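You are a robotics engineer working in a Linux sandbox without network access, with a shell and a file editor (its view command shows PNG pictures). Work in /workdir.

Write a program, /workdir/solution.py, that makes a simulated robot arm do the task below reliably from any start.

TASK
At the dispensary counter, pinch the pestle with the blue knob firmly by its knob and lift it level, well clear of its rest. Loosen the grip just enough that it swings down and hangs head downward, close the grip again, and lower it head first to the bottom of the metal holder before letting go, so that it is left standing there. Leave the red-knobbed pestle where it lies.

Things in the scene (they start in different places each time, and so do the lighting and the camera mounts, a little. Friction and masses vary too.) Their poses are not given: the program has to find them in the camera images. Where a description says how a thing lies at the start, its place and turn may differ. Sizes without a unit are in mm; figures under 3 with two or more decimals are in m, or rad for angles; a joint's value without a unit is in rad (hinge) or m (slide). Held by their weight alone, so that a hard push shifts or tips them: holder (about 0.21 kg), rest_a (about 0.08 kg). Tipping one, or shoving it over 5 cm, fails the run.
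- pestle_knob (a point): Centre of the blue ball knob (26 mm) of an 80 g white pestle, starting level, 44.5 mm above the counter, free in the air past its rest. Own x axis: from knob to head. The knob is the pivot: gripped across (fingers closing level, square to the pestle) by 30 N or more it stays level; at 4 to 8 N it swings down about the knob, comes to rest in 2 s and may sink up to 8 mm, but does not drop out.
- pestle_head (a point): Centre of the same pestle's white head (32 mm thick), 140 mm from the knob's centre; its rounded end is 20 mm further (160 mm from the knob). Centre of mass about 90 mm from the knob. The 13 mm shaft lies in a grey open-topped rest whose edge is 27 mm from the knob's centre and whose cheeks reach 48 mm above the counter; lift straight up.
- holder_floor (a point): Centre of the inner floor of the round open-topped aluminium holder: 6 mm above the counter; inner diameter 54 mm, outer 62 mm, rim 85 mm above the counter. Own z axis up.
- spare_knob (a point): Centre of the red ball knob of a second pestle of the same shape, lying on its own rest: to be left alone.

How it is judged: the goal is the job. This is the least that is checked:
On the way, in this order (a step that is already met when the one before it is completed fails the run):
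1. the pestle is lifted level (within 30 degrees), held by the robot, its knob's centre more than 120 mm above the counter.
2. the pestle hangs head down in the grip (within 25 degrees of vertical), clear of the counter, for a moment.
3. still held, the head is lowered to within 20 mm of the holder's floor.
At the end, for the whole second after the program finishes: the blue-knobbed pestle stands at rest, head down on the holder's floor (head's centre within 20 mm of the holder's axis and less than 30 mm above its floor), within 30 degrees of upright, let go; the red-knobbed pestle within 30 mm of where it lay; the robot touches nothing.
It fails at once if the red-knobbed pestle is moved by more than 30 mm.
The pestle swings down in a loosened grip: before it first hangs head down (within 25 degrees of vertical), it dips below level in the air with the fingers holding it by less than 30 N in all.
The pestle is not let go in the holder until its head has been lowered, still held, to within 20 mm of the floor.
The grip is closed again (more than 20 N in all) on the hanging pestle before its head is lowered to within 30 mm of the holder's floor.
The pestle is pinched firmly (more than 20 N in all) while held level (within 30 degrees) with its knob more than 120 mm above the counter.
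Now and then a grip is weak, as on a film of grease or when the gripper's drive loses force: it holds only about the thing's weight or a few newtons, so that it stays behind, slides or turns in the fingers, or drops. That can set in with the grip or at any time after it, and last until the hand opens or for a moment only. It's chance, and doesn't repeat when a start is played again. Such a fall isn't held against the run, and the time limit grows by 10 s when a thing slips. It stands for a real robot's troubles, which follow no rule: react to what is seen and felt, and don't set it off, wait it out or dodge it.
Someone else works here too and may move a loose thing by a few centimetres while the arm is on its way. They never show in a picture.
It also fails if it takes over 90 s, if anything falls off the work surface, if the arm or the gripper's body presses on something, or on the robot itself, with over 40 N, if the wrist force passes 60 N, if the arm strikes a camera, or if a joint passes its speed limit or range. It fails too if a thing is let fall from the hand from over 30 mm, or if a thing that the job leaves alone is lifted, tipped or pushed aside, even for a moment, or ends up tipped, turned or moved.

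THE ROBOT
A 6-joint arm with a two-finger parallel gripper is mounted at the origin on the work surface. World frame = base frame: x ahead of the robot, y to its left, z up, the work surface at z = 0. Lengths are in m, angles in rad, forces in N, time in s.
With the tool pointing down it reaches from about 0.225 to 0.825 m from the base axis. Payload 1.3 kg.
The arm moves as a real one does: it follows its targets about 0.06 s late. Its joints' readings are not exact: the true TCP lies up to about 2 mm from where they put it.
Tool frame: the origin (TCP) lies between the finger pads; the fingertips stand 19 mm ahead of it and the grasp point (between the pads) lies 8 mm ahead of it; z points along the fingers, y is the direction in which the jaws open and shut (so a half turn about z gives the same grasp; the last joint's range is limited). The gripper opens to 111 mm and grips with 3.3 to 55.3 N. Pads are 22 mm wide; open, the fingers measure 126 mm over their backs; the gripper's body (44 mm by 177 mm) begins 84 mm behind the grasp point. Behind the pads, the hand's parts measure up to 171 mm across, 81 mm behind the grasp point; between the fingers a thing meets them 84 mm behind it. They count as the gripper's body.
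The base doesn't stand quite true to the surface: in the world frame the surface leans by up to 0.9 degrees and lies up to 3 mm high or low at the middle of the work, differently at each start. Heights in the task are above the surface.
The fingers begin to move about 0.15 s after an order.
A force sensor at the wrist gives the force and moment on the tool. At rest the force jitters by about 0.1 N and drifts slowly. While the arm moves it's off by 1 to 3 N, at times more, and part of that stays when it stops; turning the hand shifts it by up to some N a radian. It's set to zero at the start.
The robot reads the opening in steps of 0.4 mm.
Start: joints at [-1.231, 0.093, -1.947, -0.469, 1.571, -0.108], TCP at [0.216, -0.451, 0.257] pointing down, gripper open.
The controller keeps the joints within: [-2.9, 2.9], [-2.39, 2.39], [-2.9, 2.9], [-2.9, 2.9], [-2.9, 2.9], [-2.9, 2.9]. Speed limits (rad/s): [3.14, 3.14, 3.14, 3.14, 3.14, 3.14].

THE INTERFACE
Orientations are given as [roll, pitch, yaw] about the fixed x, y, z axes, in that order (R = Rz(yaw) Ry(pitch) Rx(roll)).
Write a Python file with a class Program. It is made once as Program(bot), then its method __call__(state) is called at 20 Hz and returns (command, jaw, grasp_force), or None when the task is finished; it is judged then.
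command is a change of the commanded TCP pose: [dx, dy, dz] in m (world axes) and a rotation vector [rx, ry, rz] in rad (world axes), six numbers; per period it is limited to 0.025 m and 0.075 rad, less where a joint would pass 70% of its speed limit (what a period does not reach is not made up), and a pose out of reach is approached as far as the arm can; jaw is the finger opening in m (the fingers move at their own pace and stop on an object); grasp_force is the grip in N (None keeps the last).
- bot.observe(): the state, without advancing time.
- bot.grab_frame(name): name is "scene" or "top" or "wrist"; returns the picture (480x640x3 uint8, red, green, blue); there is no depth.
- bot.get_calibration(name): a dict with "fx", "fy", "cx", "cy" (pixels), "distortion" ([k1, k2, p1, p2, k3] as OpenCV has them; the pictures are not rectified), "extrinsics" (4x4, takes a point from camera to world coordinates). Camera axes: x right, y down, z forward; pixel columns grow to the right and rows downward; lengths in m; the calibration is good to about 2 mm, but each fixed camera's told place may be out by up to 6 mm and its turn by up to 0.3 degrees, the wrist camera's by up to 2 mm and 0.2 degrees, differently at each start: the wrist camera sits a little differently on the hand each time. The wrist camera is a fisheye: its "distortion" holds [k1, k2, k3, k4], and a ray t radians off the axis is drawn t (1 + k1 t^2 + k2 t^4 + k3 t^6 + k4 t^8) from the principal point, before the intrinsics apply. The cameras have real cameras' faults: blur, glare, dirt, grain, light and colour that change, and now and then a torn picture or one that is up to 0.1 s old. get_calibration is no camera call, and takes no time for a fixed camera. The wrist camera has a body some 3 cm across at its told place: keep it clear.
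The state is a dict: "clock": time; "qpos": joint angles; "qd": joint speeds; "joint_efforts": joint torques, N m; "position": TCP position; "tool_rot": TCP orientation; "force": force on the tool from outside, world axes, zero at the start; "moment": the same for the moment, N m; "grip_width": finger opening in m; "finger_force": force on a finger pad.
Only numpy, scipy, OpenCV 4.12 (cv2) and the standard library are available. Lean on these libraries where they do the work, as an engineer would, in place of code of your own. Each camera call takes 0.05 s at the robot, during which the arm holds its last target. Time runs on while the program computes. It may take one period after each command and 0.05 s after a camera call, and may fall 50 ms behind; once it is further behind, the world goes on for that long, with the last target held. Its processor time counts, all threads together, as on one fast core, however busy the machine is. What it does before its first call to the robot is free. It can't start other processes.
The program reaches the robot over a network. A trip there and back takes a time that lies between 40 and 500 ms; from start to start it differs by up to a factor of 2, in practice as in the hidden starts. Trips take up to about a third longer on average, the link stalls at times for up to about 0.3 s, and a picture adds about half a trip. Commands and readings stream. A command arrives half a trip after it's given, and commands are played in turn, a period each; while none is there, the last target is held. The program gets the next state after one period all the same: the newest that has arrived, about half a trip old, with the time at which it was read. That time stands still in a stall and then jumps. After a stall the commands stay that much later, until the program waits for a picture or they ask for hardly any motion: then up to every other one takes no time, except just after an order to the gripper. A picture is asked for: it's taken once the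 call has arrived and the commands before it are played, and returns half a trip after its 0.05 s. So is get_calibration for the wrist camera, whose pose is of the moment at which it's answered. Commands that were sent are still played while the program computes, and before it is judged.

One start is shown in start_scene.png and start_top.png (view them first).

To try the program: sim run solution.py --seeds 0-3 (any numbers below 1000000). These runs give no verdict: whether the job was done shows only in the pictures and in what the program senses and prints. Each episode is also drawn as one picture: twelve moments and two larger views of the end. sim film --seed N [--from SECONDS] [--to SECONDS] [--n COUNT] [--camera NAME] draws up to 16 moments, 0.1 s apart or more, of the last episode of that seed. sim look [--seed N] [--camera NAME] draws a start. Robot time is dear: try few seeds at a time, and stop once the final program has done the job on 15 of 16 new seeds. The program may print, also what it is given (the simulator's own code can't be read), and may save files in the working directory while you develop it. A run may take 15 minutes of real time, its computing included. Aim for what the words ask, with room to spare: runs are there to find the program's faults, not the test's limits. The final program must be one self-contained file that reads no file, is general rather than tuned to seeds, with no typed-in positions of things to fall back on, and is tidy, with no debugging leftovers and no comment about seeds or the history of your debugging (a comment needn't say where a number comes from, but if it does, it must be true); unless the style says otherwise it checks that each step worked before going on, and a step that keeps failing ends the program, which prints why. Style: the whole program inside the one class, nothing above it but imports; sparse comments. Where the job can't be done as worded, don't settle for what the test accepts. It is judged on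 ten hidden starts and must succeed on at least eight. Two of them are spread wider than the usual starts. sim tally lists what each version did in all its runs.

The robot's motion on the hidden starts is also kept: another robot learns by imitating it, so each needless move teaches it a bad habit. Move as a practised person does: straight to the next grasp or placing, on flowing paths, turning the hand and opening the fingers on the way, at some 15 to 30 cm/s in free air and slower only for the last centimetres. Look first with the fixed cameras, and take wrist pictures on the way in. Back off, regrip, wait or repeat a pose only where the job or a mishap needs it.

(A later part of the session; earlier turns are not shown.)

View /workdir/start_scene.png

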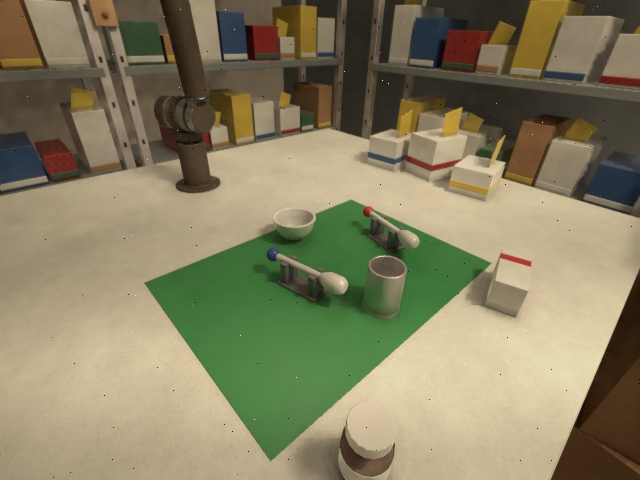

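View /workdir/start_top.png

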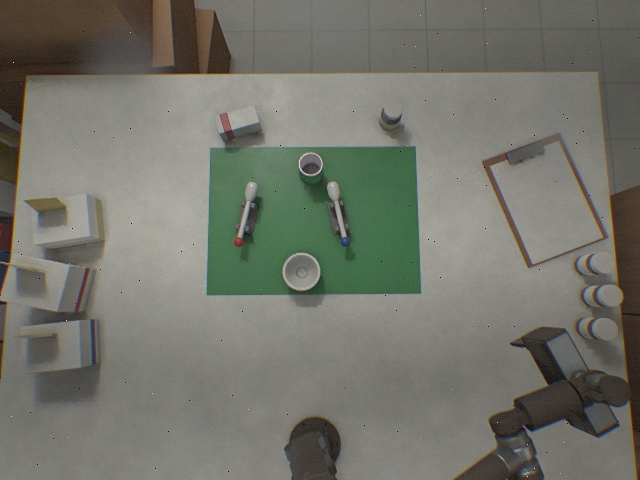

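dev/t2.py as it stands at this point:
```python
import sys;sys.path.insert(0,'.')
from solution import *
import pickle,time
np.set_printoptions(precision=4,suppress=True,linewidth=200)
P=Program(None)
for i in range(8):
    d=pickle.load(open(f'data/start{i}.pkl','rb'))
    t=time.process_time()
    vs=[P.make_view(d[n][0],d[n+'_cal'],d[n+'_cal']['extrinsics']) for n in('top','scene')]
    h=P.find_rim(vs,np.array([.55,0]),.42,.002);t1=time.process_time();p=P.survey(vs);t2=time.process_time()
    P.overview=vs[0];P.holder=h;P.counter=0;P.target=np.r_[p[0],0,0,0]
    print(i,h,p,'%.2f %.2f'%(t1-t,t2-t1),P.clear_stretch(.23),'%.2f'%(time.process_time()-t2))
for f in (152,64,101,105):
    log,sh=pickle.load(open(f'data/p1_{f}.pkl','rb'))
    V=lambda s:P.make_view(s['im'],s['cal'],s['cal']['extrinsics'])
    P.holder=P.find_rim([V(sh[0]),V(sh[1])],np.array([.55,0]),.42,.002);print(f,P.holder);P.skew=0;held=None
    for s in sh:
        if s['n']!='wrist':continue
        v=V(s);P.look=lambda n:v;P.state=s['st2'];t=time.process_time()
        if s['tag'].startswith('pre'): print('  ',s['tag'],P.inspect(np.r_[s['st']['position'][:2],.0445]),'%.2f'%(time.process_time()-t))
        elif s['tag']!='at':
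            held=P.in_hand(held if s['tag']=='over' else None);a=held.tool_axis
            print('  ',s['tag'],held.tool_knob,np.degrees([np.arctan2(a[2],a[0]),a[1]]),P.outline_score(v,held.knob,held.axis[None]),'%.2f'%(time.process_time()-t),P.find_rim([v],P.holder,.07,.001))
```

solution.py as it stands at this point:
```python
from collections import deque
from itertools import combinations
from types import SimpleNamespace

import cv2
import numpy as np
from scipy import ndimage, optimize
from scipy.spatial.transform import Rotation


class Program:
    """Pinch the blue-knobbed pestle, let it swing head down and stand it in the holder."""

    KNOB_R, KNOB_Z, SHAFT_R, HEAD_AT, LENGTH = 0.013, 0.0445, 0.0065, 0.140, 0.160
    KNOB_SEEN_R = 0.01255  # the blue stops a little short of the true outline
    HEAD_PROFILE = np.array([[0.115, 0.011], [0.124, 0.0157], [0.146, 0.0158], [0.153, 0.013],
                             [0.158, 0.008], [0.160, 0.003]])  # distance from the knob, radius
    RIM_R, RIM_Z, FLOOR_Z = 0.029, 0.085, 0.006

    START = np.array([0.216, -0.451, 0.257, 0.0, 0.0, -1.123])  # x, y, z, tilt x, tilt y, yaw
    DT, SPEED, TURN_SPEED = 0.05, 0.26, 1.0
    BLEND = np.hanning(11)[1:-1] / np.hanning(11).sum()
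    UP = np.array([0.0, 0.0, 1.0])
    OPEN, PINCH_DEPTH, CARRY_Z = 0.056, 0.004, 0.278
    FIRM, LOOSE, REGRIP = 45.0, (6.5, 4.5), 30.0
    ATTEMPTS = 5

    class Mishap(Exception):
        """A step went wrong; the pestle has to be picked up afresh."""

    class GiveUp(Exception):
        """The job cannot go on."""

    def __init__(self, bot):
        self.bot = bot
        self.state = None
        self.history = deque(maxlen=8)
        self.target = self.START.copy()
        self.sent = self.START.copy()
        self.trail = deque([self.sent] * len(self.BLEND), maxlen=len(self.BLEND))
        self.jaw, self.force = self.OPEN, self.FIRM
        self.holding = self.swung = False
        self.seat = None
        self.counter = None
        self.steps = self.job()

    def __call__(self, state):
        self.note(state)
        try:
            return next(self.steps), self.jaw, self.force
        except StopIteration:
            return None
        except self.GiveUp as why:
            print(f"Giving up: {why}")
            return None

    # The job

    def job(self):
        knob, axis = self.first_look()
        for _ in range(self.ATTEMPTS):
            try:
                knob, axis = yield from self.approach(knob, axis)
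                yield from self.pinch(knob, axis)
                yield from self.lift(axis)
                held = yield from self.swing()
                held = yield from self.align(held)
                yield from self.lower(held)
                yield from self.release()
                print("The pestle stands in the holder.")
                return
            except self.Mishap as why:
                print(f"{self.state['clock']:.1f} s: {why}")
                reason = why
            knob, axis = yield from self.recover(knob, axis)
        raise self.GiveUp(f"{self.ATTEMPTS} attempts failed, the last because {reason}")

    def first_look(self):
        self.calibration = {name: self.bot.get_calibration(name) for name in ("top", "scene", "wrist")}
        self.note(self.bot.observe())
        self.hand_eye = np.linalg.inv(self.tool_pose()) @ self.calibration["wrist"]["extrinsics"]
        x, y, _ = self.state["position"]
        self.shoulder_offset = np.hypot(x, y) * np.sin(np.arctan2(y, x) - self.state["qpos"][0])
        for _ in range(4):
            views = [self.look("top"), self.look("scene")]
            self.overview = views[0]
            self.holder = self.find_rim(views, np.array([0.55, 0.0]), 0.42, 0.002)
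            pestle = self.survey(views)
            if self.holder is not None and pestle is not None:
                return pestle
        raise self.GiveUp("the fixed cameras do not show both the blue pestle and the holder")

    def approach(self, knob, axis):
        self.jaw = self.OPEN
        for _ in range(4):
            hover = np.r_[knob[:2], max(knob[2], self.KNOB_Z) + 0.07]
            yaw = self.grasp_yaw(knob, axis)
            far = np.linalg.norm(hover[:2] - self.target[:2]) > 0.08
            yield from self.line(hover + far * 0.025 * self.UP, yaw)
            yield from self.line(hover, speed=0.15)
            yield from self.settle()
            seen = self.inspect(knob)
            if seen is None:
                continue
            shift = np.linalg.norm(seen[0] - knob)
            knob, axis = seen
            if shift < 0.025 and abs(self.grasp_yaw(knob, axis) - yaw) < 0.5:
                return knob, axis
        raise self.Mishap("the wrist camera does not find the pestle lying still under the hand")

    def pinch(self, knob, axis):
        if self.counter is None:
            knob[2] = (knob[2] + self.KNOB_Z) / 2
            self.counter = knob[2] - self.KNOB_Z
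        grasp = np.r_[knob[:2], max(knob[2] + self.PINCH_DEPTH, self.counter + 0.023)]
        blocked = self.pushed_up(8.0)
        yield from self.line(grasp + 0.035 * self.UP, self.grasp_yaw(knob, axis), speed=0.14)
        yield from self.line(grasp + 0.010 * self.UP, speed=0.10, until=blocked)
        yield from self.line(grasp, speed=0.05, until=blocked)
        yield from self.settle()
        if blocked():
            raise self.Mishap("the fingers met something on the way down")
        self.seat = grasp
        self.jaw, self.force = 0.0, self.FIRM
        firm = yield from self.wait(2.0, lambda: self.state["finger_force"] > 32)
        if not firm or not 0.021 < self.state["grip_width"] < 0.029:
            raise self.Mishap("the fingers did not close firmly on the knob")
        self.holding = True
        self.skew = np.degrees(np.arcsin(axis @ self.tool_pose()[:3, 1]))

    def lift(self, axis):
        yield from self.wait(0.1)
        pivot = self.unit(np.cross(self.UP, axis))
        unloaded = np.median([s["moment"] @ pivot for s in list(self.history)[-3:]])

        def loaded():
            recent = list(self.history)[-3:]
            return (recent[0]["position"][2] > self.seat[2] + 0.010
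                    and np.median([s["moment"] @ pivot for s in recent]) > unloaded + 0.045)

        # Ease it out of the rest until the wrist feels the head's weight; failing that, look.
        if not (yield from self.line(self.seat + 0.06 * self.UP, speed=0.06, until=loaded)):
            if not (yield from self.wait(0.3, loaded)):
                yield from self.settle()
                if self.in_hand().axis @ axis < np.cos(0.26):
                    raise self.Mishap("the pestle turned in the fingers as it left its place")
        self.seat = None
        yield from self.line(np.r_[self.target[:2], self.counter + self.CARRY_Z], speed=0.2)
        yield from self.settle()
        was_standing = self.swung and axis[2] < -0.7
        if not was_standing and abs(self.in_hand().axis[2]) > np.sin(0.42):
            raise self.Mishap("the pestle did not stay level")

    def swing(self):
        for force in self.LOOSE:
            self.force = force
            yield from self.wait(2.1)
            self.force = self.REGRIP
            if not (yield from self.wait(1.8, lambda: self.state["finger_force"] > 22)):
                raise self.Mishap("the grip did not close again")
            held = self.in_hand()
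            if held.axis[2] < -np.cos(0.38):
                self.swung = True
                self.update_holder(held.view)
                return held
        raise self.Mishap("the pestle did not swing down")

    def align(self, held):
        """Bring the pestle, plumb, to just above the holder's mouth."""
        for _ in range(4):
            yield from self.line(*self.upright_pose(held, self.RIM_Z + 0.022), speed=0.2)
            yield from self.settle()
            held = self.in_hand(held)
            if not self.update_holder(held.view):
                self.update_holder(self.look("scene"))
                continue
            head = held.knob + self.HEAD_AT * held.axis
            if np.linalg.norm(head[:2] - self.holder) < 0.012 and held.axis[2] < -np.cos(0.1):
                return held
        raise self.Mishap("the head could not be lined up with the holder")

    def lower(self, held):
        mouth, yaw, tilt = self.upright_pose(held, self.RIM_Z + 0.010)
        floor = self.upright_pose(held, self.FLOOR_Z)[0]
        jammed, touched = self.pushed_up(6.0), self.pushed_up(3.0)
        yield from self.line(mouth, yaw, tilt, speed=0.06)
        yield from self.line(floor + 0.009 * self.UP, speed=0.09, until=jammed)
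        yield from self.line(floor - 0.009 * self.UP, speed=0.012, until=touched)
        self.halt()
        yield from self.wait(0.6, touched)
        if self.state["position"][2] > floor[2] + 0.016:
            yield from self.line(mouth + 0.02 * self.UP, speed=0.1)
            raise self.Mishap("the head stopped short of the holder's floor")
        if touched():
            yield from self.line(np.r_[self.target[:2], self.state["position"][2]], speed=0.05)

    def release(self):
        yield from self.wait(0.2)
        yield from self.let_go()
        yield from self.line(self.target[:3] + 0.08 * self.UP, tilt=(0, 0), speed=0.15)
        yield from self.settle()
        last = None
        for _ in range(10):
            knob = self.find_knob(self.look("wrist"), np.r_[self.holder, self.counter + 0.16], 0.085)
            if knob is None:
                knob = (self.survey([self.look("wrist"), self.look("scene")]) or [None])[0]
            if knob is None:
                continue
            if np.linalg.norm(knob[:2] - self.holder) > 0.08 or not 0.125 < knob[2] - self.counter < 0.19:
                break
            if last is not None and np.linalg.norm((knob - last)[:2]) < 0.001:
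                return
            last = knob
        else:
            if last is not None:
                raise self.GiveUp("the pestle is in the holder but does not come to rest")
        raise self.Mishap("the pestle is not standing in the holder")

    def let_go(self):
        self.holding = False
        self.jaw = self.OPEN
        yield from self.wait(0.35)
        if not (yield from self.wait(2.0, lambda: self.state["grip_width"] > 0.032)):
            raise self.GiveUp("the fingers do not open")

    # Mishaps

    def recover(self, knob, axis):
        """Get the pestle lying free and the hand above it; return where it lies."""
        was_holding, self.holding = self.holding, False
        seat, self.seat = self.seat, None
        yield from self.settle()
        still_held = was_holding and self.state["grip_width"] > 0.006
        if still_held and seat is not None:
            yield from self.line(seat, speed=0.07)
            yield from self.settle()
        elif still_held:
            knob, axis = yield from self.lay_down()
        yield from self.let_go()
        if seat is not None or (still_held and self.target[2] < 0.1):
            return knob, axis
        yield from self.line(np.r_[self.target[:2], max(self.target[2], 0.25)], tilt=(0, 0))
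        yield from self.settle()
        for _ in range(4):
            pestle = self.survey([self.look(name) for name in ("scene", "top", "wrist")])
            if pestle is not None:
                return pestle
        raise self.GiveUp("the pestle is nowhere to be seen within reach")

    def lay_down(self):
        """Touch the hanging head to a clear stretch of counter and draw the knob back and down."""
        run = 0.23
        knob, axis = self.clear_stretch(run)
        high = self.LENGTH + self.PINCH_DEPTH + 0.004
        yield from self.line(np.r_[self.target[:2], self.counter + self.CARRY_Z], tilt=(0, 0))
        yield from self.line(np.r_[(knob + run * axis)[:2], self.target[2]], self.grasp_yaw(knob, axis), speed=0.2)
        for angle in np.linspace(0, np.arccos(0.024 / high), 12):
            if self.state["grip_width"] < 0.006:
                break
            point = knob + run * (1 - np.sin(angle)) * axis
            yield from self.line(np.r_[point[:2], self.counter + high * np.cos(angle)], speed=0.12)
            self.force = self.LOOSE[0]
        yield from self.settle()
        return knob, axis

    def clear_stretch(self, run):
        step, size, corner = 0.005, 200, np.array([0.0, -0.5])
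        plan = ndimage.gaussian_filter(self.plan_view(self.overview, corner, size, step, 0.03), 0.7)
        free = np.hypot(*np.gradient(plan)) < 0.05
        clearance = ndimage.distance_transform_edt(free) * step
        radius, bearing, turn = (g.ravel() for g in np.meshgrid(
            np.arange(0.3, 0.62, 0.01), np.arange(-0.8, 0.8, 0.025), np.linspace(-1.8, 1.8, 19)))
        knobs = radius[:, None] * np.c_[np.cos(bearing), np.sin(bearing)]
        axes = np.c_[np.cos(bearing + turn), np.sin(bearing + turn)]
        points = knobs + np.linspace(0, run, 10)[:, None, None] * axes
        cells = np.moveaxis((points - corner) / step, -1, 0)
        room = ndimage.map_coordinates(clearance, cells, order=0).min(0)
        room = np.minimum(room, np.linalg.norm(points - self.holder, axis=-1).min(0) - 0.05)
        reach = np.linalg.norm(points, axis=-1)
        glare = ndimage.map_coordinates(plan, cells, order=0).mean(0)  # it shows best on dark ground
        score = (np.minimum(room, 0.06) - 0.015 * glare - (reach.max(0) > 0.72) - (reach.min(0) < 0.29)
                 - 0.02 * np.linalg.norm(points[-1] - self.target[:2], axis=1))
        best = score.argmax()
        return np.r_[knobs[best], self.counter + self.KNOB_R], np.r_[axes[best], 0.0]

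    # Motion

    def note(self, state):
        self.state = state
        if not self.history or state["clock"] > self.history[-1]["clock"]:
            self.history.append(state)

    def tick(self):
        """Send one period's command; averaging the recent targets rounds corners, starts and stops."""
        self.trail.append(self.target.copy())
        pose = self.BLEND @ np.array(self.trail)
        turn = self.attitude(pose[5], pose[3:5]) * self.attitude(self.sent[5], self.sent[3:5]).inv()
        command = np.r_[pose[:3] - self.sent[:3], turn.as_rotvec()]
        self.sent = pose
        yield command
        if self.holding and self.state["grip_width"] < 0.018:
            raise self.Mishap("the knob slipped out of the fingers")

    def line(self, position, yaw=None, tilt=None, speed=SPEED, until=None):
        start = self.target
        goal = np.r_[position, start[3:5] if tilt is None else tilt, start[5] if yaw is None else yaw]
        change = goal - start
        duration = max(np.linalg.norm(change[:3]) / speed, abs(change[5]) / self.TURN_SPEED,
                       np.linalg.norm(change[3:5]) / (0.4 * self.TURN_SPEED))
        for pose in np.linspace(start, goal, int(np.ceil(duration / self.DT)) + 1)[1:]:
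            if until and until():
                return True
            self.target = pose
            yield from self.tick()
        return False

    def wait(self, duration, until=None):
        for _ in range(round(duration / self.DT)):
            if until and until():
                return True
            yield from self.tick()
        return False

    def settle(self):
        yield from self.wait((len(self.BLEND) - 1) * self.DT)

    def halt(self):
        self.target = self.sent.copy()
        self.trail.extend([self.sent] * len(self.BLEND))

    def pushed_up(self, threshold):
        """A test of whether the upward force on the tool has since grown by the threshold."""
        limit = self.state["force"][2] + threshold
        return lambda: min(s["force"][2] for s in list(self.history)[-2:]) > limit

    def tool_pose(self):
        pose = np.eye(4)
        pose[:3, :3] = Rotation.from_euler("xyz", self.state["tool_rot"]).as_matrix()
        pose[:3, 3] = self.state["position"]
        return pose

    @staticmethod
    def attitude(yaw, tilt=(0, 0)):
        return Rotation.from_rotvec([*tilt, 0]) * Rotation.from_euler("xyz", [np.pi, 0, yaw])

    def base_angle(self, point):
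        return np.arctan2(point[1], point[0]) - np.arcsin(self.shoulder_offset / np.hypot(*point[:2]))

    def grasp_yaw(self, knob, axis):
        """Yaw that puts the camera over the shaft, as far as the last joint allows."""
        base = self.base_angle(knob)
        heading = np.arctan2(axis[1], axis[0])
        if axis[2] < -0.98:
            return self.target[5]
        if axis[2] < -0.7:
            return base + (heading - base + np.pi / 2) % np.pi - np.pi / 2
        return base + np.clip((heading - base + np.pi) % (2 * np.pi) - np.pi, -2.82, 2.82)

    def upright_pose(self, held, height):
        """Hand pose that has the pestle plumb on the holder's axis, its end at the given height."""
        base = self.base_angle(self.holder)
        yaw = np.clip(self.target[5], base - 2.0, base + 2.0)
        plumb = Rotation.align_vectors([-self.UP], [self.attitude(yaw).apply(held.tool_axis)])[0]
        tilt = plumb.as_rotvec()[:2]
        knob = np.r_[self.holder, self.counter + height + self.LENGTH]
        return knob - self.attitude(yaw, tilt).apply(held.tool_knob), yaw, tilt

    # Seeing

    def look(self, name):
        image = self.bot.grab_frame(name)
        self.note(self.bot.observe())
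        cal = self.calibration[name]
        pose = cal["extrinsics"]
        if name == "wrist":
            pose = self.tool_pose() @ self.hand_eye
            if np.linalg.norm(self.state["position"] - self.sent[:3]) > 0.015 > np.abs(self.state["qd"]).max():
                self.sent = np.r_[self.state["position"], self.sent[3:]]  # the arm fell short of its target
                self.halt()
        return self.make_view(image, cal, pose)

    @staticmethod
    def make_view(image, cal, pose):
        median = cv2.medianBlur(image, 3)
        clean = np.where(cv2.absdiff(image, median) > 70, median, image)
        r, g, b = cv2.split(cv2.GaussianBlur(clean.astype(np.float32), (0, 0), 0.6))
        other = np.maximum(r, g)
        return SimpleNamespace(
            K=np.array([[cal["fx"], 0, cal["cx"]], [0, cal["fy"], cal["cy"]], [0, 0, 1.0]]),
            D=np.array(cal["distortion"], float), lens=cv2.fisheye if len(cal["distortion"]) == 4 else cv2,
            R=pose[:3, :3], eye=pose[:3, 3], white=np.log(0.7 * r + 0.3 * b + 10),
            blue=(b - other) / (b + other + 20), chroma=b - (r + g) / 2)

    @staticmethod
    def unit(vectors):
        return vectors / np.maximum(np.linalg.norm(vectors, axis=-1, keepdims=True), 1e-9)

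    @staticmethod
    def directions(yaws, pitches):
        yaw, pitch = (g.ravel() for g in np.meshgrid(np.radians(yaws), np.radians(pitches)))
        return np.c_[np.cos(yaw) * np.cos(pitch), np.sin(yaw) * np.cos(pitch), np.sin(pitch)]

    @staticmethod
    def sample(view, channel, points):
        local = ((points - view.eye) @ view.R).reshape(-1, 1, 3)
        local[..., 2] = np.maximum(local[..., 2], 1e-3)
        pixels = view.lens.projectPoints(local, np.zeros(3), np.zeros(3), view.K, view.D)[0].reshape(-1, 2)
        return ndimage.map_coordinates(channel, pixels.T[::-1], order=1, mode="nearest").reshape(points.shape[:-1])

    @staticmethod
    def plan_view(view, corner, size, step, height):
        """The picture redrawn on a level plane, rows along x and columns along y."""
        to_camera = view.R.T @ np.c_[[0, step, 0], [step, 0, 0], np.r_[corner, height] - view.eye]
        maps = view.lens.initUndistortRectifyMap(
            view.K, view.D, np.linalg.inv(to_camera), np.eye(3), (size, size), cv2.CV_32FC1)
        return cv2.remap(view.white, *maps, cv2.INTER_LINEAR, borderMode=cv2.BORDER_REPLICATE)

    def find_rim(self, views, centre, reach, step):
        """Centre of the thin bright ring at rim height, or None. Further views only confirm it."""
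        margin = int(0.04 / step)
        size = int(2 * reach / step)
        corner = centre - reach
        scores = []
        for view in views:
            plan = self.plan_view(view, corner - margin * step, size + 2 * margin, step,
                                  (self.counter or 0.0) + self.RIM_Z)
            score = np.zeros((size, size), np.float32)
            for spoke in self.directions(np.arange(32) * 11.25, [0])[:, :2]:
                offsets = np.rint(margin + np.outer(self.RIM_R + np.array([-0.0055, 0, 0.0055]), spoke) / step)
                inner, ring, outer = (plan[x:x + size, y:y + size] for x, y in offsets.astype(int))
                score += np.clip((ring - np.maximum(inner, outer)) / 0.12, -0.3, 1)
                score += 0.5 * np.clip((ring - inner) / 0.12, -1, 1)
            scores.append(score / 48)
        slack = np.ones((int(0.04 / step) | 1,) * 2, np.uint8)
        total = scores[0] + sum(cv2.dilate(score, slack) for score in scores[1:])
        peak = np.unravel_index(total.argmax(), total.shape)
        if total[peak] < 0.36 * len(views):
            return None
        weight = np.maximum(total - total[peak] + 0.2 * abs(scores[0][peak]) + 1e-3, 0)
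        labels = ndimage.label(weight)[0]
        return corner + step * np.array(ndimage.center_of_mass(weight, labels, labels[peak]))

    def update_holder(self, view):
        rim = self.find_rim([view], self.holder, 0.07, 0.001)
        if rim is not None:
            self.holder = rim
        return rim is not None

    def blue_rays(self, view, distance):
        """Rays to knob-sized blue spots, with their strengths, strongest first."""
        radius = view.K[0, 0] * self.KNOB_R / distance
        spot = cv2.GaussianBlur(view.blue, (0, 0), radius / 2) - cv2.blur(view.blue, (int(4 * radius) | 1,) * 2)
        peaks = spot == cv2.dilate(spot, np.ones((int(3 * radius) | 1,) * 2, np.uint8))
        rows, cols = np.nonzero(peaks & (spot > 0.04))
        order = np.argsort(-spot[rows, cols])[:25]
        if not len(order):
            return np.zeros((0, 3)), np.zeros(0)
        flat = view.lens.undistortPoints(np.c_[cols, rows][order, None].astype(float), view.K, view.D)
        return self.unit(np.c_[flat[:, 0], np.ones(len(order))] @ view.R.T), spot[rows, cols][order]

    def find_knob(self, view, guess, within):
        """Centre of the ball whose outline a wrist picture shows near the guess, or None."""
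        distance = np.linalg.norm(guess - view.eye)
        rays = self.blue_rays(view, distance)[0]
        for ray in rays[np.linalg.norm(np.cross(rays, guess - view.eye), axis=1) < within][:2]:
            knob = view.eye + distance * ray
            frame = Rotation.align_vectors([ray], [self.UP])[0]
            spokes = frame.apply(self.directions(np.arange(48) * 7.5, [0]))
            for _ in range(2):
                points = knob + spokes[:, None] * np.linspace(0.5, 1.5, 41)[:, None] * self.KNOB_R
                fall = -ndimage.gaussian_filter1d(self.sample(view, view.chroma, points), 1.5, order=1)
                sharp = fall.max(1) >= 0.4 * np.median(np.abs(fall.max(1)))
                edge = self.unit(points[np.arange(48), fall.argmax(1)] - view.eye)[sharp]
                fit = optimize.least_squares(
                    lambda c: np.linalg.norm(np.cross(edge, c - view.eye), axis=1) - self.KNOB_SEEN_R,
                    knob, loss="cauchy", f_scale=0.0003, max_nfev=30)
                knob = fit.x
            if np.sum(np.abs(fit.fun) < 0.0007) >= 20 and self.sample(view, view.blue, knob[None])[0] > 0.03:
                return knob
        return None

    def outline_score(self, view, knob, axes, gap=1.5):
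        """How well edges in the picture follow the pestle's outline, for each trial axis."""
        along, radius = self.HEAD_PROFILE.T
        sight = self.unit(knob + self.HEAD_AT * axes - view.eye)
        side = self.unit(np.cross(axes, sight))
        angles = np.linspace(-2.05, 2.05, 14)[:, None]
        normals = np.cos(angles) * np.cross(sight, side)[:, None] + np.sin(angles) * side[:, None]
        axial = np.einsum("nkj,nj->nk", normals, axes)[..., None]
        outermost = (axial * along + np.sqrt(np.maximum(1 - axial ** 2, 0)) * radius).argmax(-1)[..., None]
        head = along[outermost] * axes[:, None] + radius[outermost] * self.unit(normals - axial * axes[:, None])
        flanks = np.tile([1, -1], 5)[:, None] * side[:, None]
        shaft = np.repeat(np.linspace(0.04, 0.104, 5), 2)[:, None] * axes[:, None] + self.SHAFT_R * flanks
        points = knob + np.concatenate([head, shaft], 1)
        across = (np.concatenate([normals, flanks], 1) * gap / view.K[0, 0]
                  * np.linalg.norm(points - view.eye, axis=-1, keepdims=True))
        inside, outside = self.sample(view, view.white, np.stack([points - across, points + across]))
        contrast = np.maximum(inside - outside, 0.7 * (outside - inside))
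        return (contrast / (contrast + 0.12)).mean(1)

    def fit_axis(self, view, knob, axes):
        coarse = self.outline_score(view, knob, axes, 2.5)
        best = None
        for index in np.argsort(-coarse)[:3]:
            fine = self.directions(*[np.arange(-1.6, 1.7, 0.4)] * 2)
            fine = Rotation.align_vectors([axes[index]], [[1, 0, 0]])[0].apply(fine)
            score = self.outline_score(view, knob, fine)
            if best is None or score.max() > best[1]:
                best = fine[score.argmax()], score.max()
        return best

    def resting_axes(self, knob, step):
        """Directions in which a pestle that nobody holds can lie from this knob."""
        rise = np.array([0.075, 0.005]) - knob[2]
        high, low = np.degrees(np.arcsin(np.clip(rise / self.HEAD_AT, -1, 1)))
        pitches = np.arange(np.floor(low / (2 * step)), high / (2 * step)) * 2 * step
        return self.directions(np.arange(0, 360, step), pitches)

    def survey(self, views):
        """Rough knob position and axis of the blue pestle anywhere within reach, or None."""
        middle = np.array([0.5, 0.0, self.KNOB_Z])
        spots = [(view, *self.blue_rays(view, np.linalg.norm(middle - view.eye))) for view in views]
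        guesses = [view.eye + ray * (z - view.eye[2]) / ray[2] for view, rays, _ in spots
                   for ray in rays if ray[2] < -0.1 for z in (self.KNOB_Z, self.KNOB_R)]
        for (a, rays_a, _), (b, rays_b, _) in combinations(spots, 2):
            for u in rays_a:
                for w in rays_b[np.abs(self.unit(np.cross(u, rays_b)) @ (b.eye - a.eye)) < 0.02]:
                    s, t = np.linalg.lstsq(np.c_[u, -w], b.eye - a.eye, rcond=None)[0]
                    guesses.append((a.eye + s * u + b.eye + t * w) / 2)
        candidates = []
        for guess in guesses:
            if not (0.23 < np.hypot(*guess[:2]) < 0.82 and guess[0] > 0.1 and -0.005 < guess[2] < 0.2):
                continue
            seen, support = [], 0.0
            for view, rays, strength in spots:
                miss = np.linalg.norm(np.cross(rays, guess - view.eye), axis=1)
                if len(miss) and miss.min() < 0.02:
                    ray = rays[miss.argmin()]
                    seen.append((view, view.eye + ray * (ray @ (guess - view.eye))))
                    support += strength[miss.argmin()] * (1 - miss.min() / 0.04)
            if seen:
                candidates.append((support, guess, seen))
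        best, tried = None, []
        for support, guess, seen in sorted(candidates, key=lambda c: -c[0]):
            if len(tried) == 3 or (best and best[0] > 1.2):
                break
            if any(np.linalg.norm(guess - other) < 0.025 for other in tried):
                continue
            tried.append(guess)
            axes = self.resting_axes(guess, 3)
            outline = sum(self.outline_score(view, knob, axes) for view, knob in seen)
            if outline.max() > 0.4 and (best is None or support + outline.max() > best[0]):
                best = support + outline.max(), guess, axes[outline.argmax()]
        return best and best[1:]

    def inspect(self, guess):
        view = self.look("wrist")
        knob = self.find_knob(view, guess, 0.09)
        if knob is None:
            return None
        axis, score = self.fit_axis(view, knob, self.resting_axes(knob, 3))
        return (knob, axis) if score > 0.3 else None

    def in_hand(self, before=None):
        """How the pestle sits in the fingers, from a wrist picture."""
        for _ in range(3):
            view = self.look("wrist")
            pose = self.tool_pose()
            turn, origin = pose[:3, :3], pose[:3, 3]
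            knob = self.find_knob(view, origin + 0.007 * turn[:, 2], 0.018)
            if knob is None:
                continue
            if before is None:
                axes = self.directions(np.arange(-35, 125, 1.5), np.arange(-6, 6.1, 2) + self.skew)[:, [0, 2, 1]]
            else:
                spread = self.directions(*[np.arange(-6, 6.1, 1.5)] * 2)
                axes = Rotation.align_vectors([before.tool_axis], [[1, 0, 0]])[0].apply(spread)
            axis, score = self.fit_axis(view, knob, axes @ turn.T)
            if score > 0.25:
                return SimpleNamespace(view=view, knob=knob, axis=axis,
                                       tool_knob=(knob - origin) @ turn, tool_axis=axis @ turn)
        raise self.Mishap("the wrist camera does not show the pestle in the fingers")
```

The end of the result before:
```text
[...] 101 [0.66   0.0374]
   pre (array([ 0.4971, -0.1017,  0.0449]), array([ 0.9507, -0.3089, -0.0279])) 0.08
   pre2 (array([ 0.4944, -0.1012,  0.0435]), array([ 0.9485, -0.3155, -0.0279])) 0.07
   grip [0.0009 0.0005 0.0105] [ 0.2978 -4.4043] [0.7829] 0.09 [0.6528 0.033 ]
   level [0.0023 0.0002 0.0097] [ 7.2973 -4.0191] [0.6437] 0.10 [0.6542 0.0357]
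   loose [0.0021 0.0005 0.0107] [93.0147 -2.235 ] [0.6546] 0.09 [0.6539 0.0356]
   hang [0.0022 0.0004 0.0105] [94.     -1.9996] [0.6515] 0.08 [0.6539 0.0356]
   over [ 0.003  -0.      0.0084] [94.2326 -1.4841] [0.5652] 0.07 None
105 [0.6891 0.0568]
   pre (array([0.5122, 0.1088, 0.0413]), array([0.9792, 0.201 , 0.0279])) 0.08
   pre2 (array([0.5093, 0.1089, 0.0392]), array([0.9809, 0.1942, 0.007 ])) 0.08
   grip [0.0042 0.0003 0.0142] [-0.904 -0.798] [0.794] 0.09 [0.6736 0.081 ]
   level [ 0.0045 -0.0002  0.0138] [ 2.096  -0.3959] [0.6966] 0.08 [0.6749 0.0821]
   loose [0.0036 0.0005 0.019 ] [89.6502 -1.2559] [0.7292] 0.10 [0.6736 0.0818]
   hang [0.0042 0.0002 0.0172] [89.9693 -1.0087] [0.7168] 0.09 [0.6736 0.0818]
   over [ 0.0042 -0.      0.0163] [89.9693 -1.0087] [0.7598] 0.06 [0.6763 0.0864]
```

```bash
cd /workdir; python3 - <<'E'
s=open('solution.py').read()
a=s.index("    @staticmethod\n    def sample(");b=s.index("    @staticmethod\n    def plan_view")
s=s[:a]+'''    @staticmethod
    def project(view, points):
        local = ((points - view.eye) @ view.R).reshape(-1, 1, 3)
        local[..., 2] = np.maximum(local[..., 2], 1e-3)
        pixels = view.lens.projectPoints(local, np.zeros(3), np.zeros(3), view.K, view.D)[0]
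        return pixels.reshape(*points.shape[:-1], 2)

    @staticmethod
    def sample(channel, pixels):
        return cv2.remap(channel, pixels.astype(np.float32), None, cv2.INTER_LINEAR, borderMode=cv2.BORDER_REPLICATE)

'''+s[b:]
s=s.replace("self.sample(view, view.chroma, points), 1.5, order=1)","profiles, 1.5, order=1)")
s=s.replace("                fall = -ndimage","                profiles = self.sample(view.chroma, self.project(view, points))\n                fall = -ndimage")
s=s.replace("""            if np.sum(np.abs(fit.fun) < 0.0007) >= 20 and self.sample(view, view.blue, knob[None])[0] > 0.03:
""","""            blueness = np.median(self.sample(view.blue, self.project(view, knob + 0.007 * spokes[None])))
            if np.sum(np.abs(fit.fun) < 0.0007) >= 20 and blueness > 0.03:
""")
s=s.replace("""white=np.log(0.7 * r + 0.3 * b + 10),
""","""white=white, pale=np.log(g + 10) * -2 + 2 * white,
""").replace("""        other = np.maximum(r, g)
""","""        other, white = np.maximum(r, g), np.log(0.7 * r + 0.3 * b + 10)
""").replace("np.log(g + 10) * -2 + 2 * white","2 * (white - np.log(g + 10))")
a=s.index("        across = (np.concatenate([normals");b=s.index("    def fit_axis")
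s=s[:a]+'''        pixels = self.project(view, points)
        across = gap * self.unit(self.project(view, points + 0.001 * np.concatenate([normals, flanks], 1)) - pixels)
        score = 0.0
        for channel, reversed_weight in ((view.white, 0.7), (view.pale, 0.0)):
            step, drift = (self.sample(channel, pixels - d) - self.sample(channel, pixels + d)
                           for d in (across, across[..., ::-1] * [1, -1]))
            edge = np.maximum(np.abs(step) - np.abs(drift), 0) / (np.abs(step) + 0.08)
            score = np.maximum(score, np.where(step > 0, 1, reversed_weight) * edge)
        return score.mean(1)

'''+s[b:]
s=s.replace("np.arange(-35, 125, 1.5)","np.arange(-35, 113, 1.5)")
s=s.replace("        if total[peak] < 0.36","        self.dbg=total[peak]\n        if total[peak] < 0.36")
open('solution.py','w').write(s)
t=open('dev/t2.py').read().replace("P.find_rim([v],P.holder,.07,.001))","P.find_rim([v],P.holder,.07,.001),P.dbg,[(P.find_rim([v],P.holder+o,.05,.001),P.dbg)[1].round(2) for o in ([-.12,0],[.12,0],[0,.12],[0,-.12])])").replace("P.clear_stretch(.23)","[P.outline_score(v,p[0],p[1][None]) for v in vs]")
open('dev/t2.py','w').write(t)
E
python3 dev/t2.py | sed 's/np.float32//g'
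```

```text
0 [0.66   0.0374] (array([ 0.4991, -0.1019,  0.0493]), array([ 0.9511, -0.309 ,  0.    ])) 0.16 0.10 [array([0.7624]), array([0.8031])] 0.00
1 [0.702 0.006] (array([0.4627, 0.0641, 0.0395]), array([0.9135, 0.4067, 0.    ])) 0.13 0.08 [array([0.751]), array([0.566])] 0.00
2 [ 0.6664 -0.054 ] (array([ 0.4825, -0.153 ,  0.0579]), array([ 0.809 , -0.5878,  0.    ])) 0.11 0.08 [array([0.7213]), array([0.6007])] 0.00
3 [0.6891 0.0568] (array([0.5132, 0.1049, 0.0435]), array([0.9781, 0.2079, 0.    ])) 0.10 0.08 [array([0.7668]), array([0.4599])] 0.00
4 [0.482  0.0734] (array([ 0.4288, -0.1323,  0.0507]), array([ 0.9945, -0.1045,  0.    ])) 0.10 0.07 [array([0.7987]), array([0.6079])] 0.00
5 [ 0.646  -0.1025] (array([ 0.519 , -0.2336,  0.0549]), array([ 0.9285, -0.3564, -0.1045])) 0.12 0.08 [array([0.5587]), array([0.2458])] 0.00
6 [ 0.6325 -0.05  ] (array([0.411 , 0.1161, 0.0445]), array([ 0.9877, -0.1564,  0.    ])) 0.12 0.08 [array([0.7043]), array([0.5288])] 0.00
7 [0.671  0.0919] (array([0.3928, 0.1613, 0.0542]), array([1., 0., 0.])) 0.11 0.08 [array([0.7806]), array([0.61])] 0.00
152 [ 0.6664 -0.054 ]
   pre (array([ 0.4806, -0.1524,  0.046 ]), array([ 0.8089, -0.5877, -0.014 ])) 0.06
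   pre2 (array([ 0.4778, -0.1513,  0.0448]), array([ 0.8048, -0.5934, -0.014 ])) 0.07
   grip [0.001  0.0005 0.0091] [ 1.6995 -1.9989] [0.7758] 0.07 [ 0.6625 -0.0557] 0.69573313 [(0.16), (0.11), (0.12), (0.13)]
   level [-0.0008  0.0012  0.0131] [ 1.299 -2.399] [0.5712] 0.09 [ 0.6623 -0.0549] 0.83906007 [(0.1), (0.31), (0.11), (0.11)]
   loose [0.001  0.0004 0.0106] [94.3699 -1.1855] [0.6174] 0.07 [ 0.6621 -0.0552] 0.8737774 [(0.1), (0.31), (0.12), (0.13)]
   hang [0.0011 0.0005 0.0104] [95.2887 -1.0292] [0.6004] 0.07 [ 0.6621 -0.0552] 0.8689499 [(0.11), (0.31), (0.12), (0.12)]
   over [0.002  0.0002 0.0082] [94.5964 -1.443 ] [0.4189] 0.05 [ 0.6618 -0.0543] 0.6394277 [(0.31), (0.08), (0.01), (0.06)]
64 [0.702 0.006]
   pre (array([0.4704, 0.0594, 0.0463]), array([ 0.9307,  0.3647, -0.0279])) 0.06
   pre2 (array([0.4679, 0.0603, 0.0443]), array([ 0.9332,  0.3582, -0.0279])) 0.07
   grip [-0.0009 -0.0014  0.0072] [ 1.8032 -0.7968] [0.7578] 0.07 [ 0.7014 -0.0009] 0.45694447 [(0.14), (0.19), (0.17), (0.15)]
   level [ 0.0001 -0.0018  0.0054] [ 5.095 -0.395] [0.6964] 0.07 [0.7068 0.001 ] 0.5823085 [(0.07), (0.01), (0.04), (0.13)]
   loose [-0.0002 -0.0016  0.0119] [93.3927  0.0549] [0.6088] 0.07 [0.7059 0.0006] 0.55554384 [(0.07), (0.02), (0.07), (0.1)]
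   hang [-0.     -0.0018  0.0114] [94.7706  0.3287] [0.6034] 0.07 [0.7056 0.0008] 0.56302905 [(0.06), (0.03), (0.07), (0.1)]
   over [ 0.0001 -0.0019  0.0109] [93.8774  0.2828] [0.5098] 0.06 [ 0.7089 -0.0007] 0.624312 [(0.25), (0.03), (0.06), (0.21)]
101 [0.66   0.0374]
   pre (array([ 0.4971, -0.1017,  0.0447]), array([ 0.9507, -0.3089, -0.0279])) 0.07
   pre2 (array([ 0.4944, -0.1012,  0.0436]), array([ 0.9485, -0.3155, -0.0279])) 0.06
   grip [0.001  0.0005 0.0103] [ 0.5963 -4.3931] [0.7436] 0.07 [0.6528 0.033 ] 0.9318076 [(0.19), (0.14), (0.12), (0.11)]
   level [0.0029 0.0001 0.0085] [ 9.1983 -4.016 ] [0.6228] 0.08 [0.6542 0.0357] 1.0 [(0.06), (0.1), (0.11), (0.13)]
   loose [0.0022 0.0004 0.0105] [93.0147 -2.235 ] [0.6272] 0.08 [0.6539 0.0356] 1.0 [(0.07), (0.1), (0.1), (0.09)]
   hang [0.0022 0.0005 0.0107] [94.143  -2.3729] [0.6059] 0.08 [0.6539 0.0356] 1.0 [(0.07), (0.1), (0.1), (0.09)]
   over [ 0.0029 -0.      0.0085] [94.3452 -1.6283] [0.47] 0.06 None 0.29483137 [(0.29), (0.05), (0.18), (0.11)]
105 [0.6891 0.0568]
   pre (array([0.5122, 0.1088, 0.0414]), array([0.9795, 0.2011, 0.014 ])) 0.07
   pre2 (array([0.5093, 0.1089, 0.0392]), array([ 0.981 ,  0.1942, -0.    ])) 0.07
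   grip [0.0042 0.0003 0.0142] [ 0.197  -0.3938] [0.7829] 0.08 [0.6736 0.081 ] 0.58080465 [(0.22), (0.04), (0.13), (0.23)]
   level [ 0.0046 -0.0001  0.0137] [ 2.496 -0.4  ] [0.647] 0.08 [0.6749 0.0821] 0.6958888 [(0.18), (0.16), (0.15), (0.21)]
   loose [0.0037 0.0005 0.0186] [89.4951 -1.3172] [0.7356] 0.09 [0.6736 0.0818] 0.98571324 [(0.12), (0.15), (0.2), (0.19)]
   hang [0.0042 0.0002 0.017 ] [89.8865 -1.4   ] [0.7113] 0.08 [0.6736 0.0818] 0.98600316 [(0.13), (0.15), (0.22), (0.2)]
   over [ 0.0042 -0.      0.0164] [89.9229 -0.7831] [0.7231] 0.06 [0.6763 0.0864] 0.84915787 [(0.22), (0.24), (0.18), (0.08)]
```

```bash
cd /workdir; cat > dev/t3.py <<'E'
import sys;sys.path.insert(0,'.')
from solution import *
import pickle
P=Program(None);T=[]
for f,c in ((152,(.662,-.055)),(64,(.707,0)),(101,(.654,.0356)),(105,(.675,.083))):
    log,sh=pickle.load(open(f'data/p1_{f}.pkl','rb'));r=[]
    for s in sh:
        if s['n']=='wrist' and s['tag'] in('hang','over'):
            v=P.make_view(s['im'],s['cal'],s['cal']['extrinsics']);p=P.plan_view(v,np.array(c)-.05,400,.00025,.085)
            p=cv2.cvtColor(cv2.normalize(p,None,0,255,cv2.NORM_MINMAX).astype(np.uint8),8)
            cv2.circle(p,(200,200),116,(0,0,255));r.append(p)
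    T.append(np.vstack(r))
cv2.imwrite('pics/t.png',np.hstack(T))
E
python3 dev/t3.py
```

View /workdir/pics/t.png

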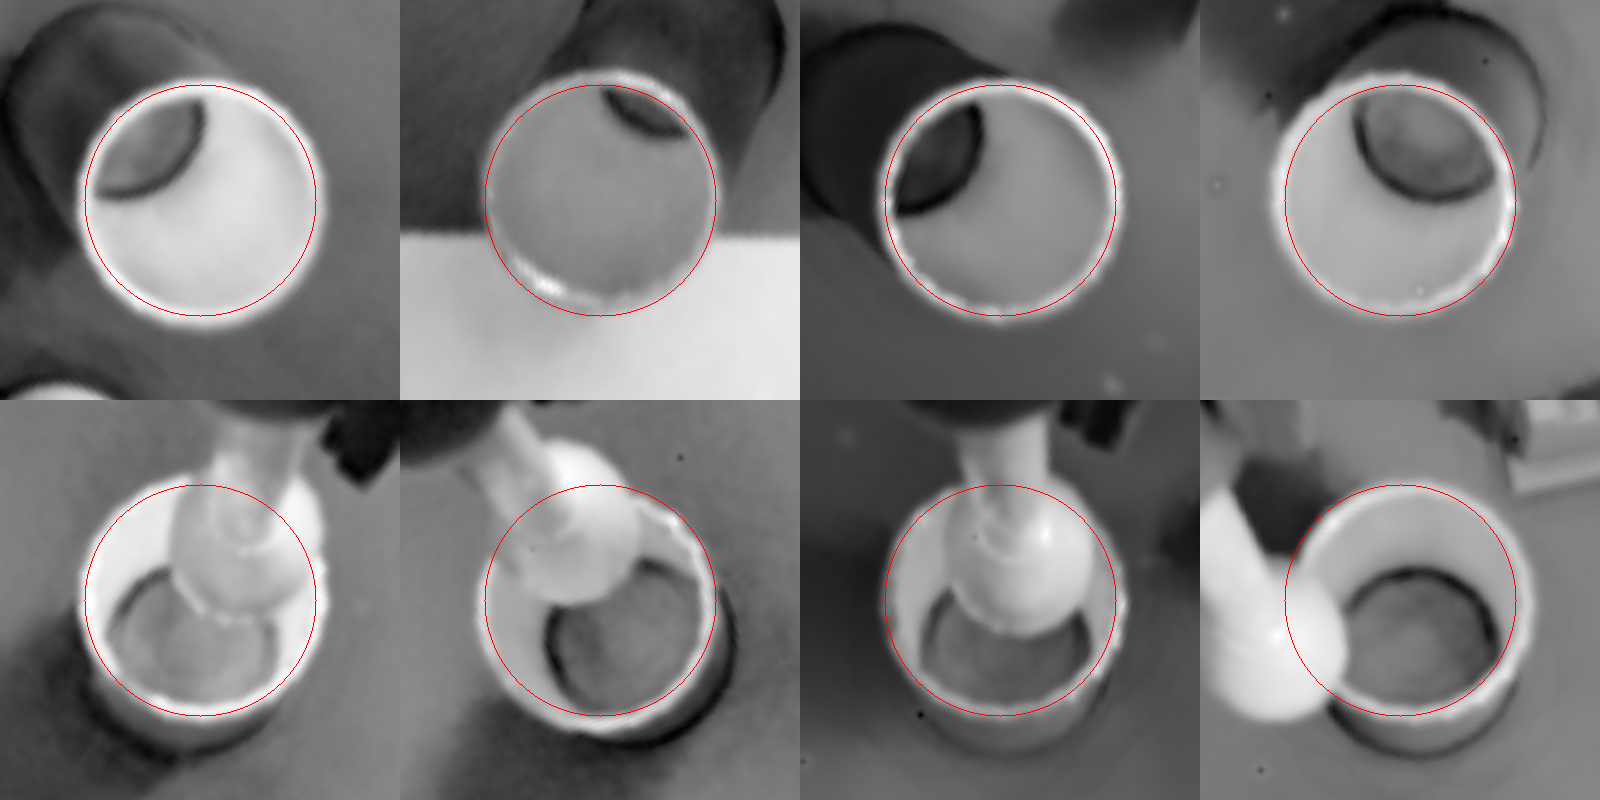

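```bash
cd /workdir; python3 - <<'E'
s=open('solution.py').read()
a=s.index("            score = np.zeros((size, size)");b=s.index("        slack = np.ones")
s=s[:a]+'''            slope = np.array(np.gradient(plan, step), np.float32)
            slope /= np.hypot(*slope) + 15
            score = np.zeros((size, size), np.float32)
            for cx, cy, _ in self.directions(np.arange(32) * 11.25, [0]).tolist():
                def at(image, radius):
                    x, y = (round(margin + radius * c / step) for c in (cx, cy))
                    return image[..., x:x + size, y:y + size]

                ridge = at(plan, self.RIM_R) - np.maximum(at(plan, self.RIM_R - 0.0055), at(plan, self.RIM_R + 0.0055))
                gx, gy = at(slope, self.RIM_R + 0.0022)
                fall = -(gx * cx + gy * cy)
                edge = np.maximum(fall, -0.6 * fall) - 1.5 * np.abs(gx * cy - gy * cx)
                score += np.clip(ridge / 0.24, 0, 0.5) + np.maximum(edge, 0)
            scores.append(score / 32)
'''+s[b:]
s=s.replace("Centre of the thin bright ring at rim height","Centre of the circle that the holder's rim makes")
s=s.replace("self.dbg=total[peak]","self.dbg=total[peak];self.dbg2=[np.sort(t.ravel())[-1:].round(2) for t in scores]+[(lambda t:(t.__setitem__((slice(max(peak[0]-int(.012/step),0),peak[0]+int(.012/step)),slice(max(peak[1]-int(.012/step),0),peak[1]+int(.012/step))),0),t.max().round(2))[1])(total.copy())]")
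open('solution.py','w').write(s)
t=open('dev/t2.py').read().replace("[P.outline_score(v,p[0],p[1][None]) for v in vs]","P.dbg,P.dbg2").replace("P.dbg,[(P","P.dbg,P.dbg2[-1],[(P")
open('dev/t2.py','w').write(t)
E
python3 dev/t2.py | sed 's/np.float32//g' | grep -v pre
```

```text
0 [0.6597 0.0372] (array([ 0.4991, -0.1019,  0.0493]), array([ 0.9511, -0.309 ,  0.    ])) 0.23 0.10 2.0299478 [array([0.96], dtype=float32), array([1.07], dtype=float32), (1.37)] 0.00
1 [0.7014 0.006 ] (array([0.4627, 0.0641, 0.0395]), array([0.9135, 0.4067, 0.    ])) 0.20 0.08 2.068965 [array([1.01], dtype=float32), array([1.06], dtype=float32), (1.21)] 0.00
2 [ 0.6671 -0.0546] (array([ 0.4825, -0.153 ,  0.0579]), array([ 0.809 , -0.5878,  0.    ])) 0.19 0.08 2.190351 [array([1.03], dtype=float32), array([1.16], dtype=float32), (1.48)] 0.00
3 [0.6891 0.0568] (array([0.5132, 0.1049, 0.0435]), array([0.9781, 0.2079, 0.    ])) 0.18 0.08 2.0760229 [array([1.16], dtype=float32), array([0.92], dtype=float32), (1.16)] 0.00
4 [0.4826 0.0736] (array([ 0.4288, -0.1323,  0.0507]), array([ 0.9945, -0.1045,  0.    ])) 0.19 0.09 1.6701553 [array([1.07], dtype=float32), array([0.6], dtype=float32), (0.81)] 0.00
5 [ 0.6462 -0.1024] (array([ 0.519 , -0.2336,  0.0549]), array([ 0.9285, -0.3564, -0.1045])) 0.20 0.08 2.1425452 [array([1.], dtype=float32), array([1.15], dtype=float32), (1.48)] 0.00
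6 [ 0.6331 -0.0503] (array([0.411 , 0.1161, 0.0445]), array([ 0.9877, -0.1564,  0.    ])) 0.16 0.07 2.278059 [array([1.06], dtype=float32), array([1.22], dtype=float32), (1.52)] 0.00
7 [0.671 0.092] (array([0.3928, 0.1613, 0.0542]), array([1., 0., 0.])) 0.17 0.08 1.9794569 [array([1.18], dtype=float32), array([0.8], dtype=float32), (1.04)] 0.00
152 [ 0.6671 -0.0546]
   grip [0.001  0.0005 0.0091] [ 1.6995 -1.9989] [0.7758] 0.07 [ 0.6626 -0.0555] 0.87513506 0.26 [(0.25), (0.27), (0.2), (0.3)]
   level [-0.0008  0.0012  0.0131] [ 1.299 -2.399] [0.5712] 0.09 [ 0.6627 -0.0547] 1.2471521 0.31 [(0.16), (0.27), (0.17), (0.17)]
   loose [0.001  0.0004 0.0106] [94.3699 -1.1855] [0.6174] 0.07 [ 0.6625 -0.0548] 1.2674615 0.3 [(0.17), (0.26), (0.16), (0.18)]
   hang [0.0011 0.0005 0.0104] [95.2887 -1.0292] [0.6004] 0.07 [ 0.6625 -0.0547] 1.260883 0.3 [(0.17), (0.26), (0.15), (0.17)]
   over [0.002  0.0002 0.0082] [94.5964 -1.443 ] [0.4189] 0.05 [ 0.6614 -0.0542] 0.957756 0.25 [(0.4), (0.31), (0.19), (0.16)]
64 [0.7014 0.006 ]
   grip [-0.0009 -0.0014  0.0072] [ 1.8032 -0.7968] [0.7578] 0.07 [0.7013 0.0033] 0.40704176 0.27 [(0.27), (0.22), (0.24), (0.23)]
   level [ 0.0001 -0.0018  0.0054] [ 5.095 -0.395] [0.6964] 0.07 [0.706  0.0008] 0.78191155 0.23 [(0.15), (0.15), (0.36), (0.2)]
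   loose [-0.0002 -0.0016  0.0119] [93.3927  0.0549] [0.6088] 0.08 [0.7053 0.0004] 0.8108362 0.26 [(0.18), (0.15), (0.17), (0.21)]
   hang [-0.     -0.0018  0.0114] [94.7706  0.3287] [0.6034] 0.08 [0.7054 0.0004] 0.81096816 0.28 [(0.2), (0.15), (0.17), (0.2)]
   over [ 0.0001 -0.0019  0.0109] [93.8774  0.2828] [0.5098] 0.06 [ 0.7087 -0.0008] 0.89299035 0.46 [(0.29), (0.21), (0.13), (0.26)]
101 [0.6597 0.0372]
   grip [0.001  0.0005 0.0103] [ 0.5963 -4.3931] [0.7436] 0.08 [0.6533 0.033 ] 1.0208389 0.34 [(0.33), (0.25), (0.22), (0.26)]
   level [0.0029 0.0001 0.0085] [ 9.1983 -4.016 ] [0.6228] 0.09 [0.6545 0.0357] 1.30308 0.25 [(0.18), (0.19), (0.31), (0.21)]
   loose [0.0022 0.0004 0.0105] [93.0147 -2.235 ] [0.6272] 0.08 [0.6541 0.0356] 1.3053385 0.23 [(0.19), (0.18), (0.31), (0.12)]
   hang [0.0022 0.0005 0.0107] [94.143  -2.3729] [0.6059] 0.08 [0.6541 0.0356] 1.3071176 0.24 [(0.18), (0.18), (0.31), (0.12)]
   over [ 0.0029 -0.      0.0085] [94.3452 -1.6283] [0.47] 0.06 [0.6535 0.0367] 0.90336686 0.24 [(0.41), (0.18), (0.24), (0.17)]
105 [0.6891 0.0568]
   grip [0.0042 0.0003 0.0142] [ 0.197  -0.3938] [0.7829] 0.07 [0.6738 0.0808] 0.7396447 0.33 [(0.31), (0.23), (0.22), (0.32)]
   level [ 0.0046 -0.0001  0.0137] [ 2.496 -0.4  ] [0.647] 0.07 [0.675  0.0817] 0.88629293 0.27 [(0.22), (0.18), (0.25), (0.24)]
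   loose [0.0037 0.0005 0.0186] [89.4951 -1.3172] [0.7356] 0.08 [0.6739 0.0814] 1.2451184 0.35 [(0.2), (0.21), (0.2), (0.23)]
   hang [0.0042 0.0002 0.017 ] [89.8865 -1.4   ] [0.7113] 0.08 [0.6739 0.0813] 1.2527074 0.35 [(0.21), (0.21), (0.21), (0.25)]
   over [ 0.0042 -0.      0.0164] [89.9229 -0.7831] [0.7231] 0.06 [0.6759 0.0862] 1.017647 0.39 [(0.31), (0.25), (0.22), (0.16)]
```

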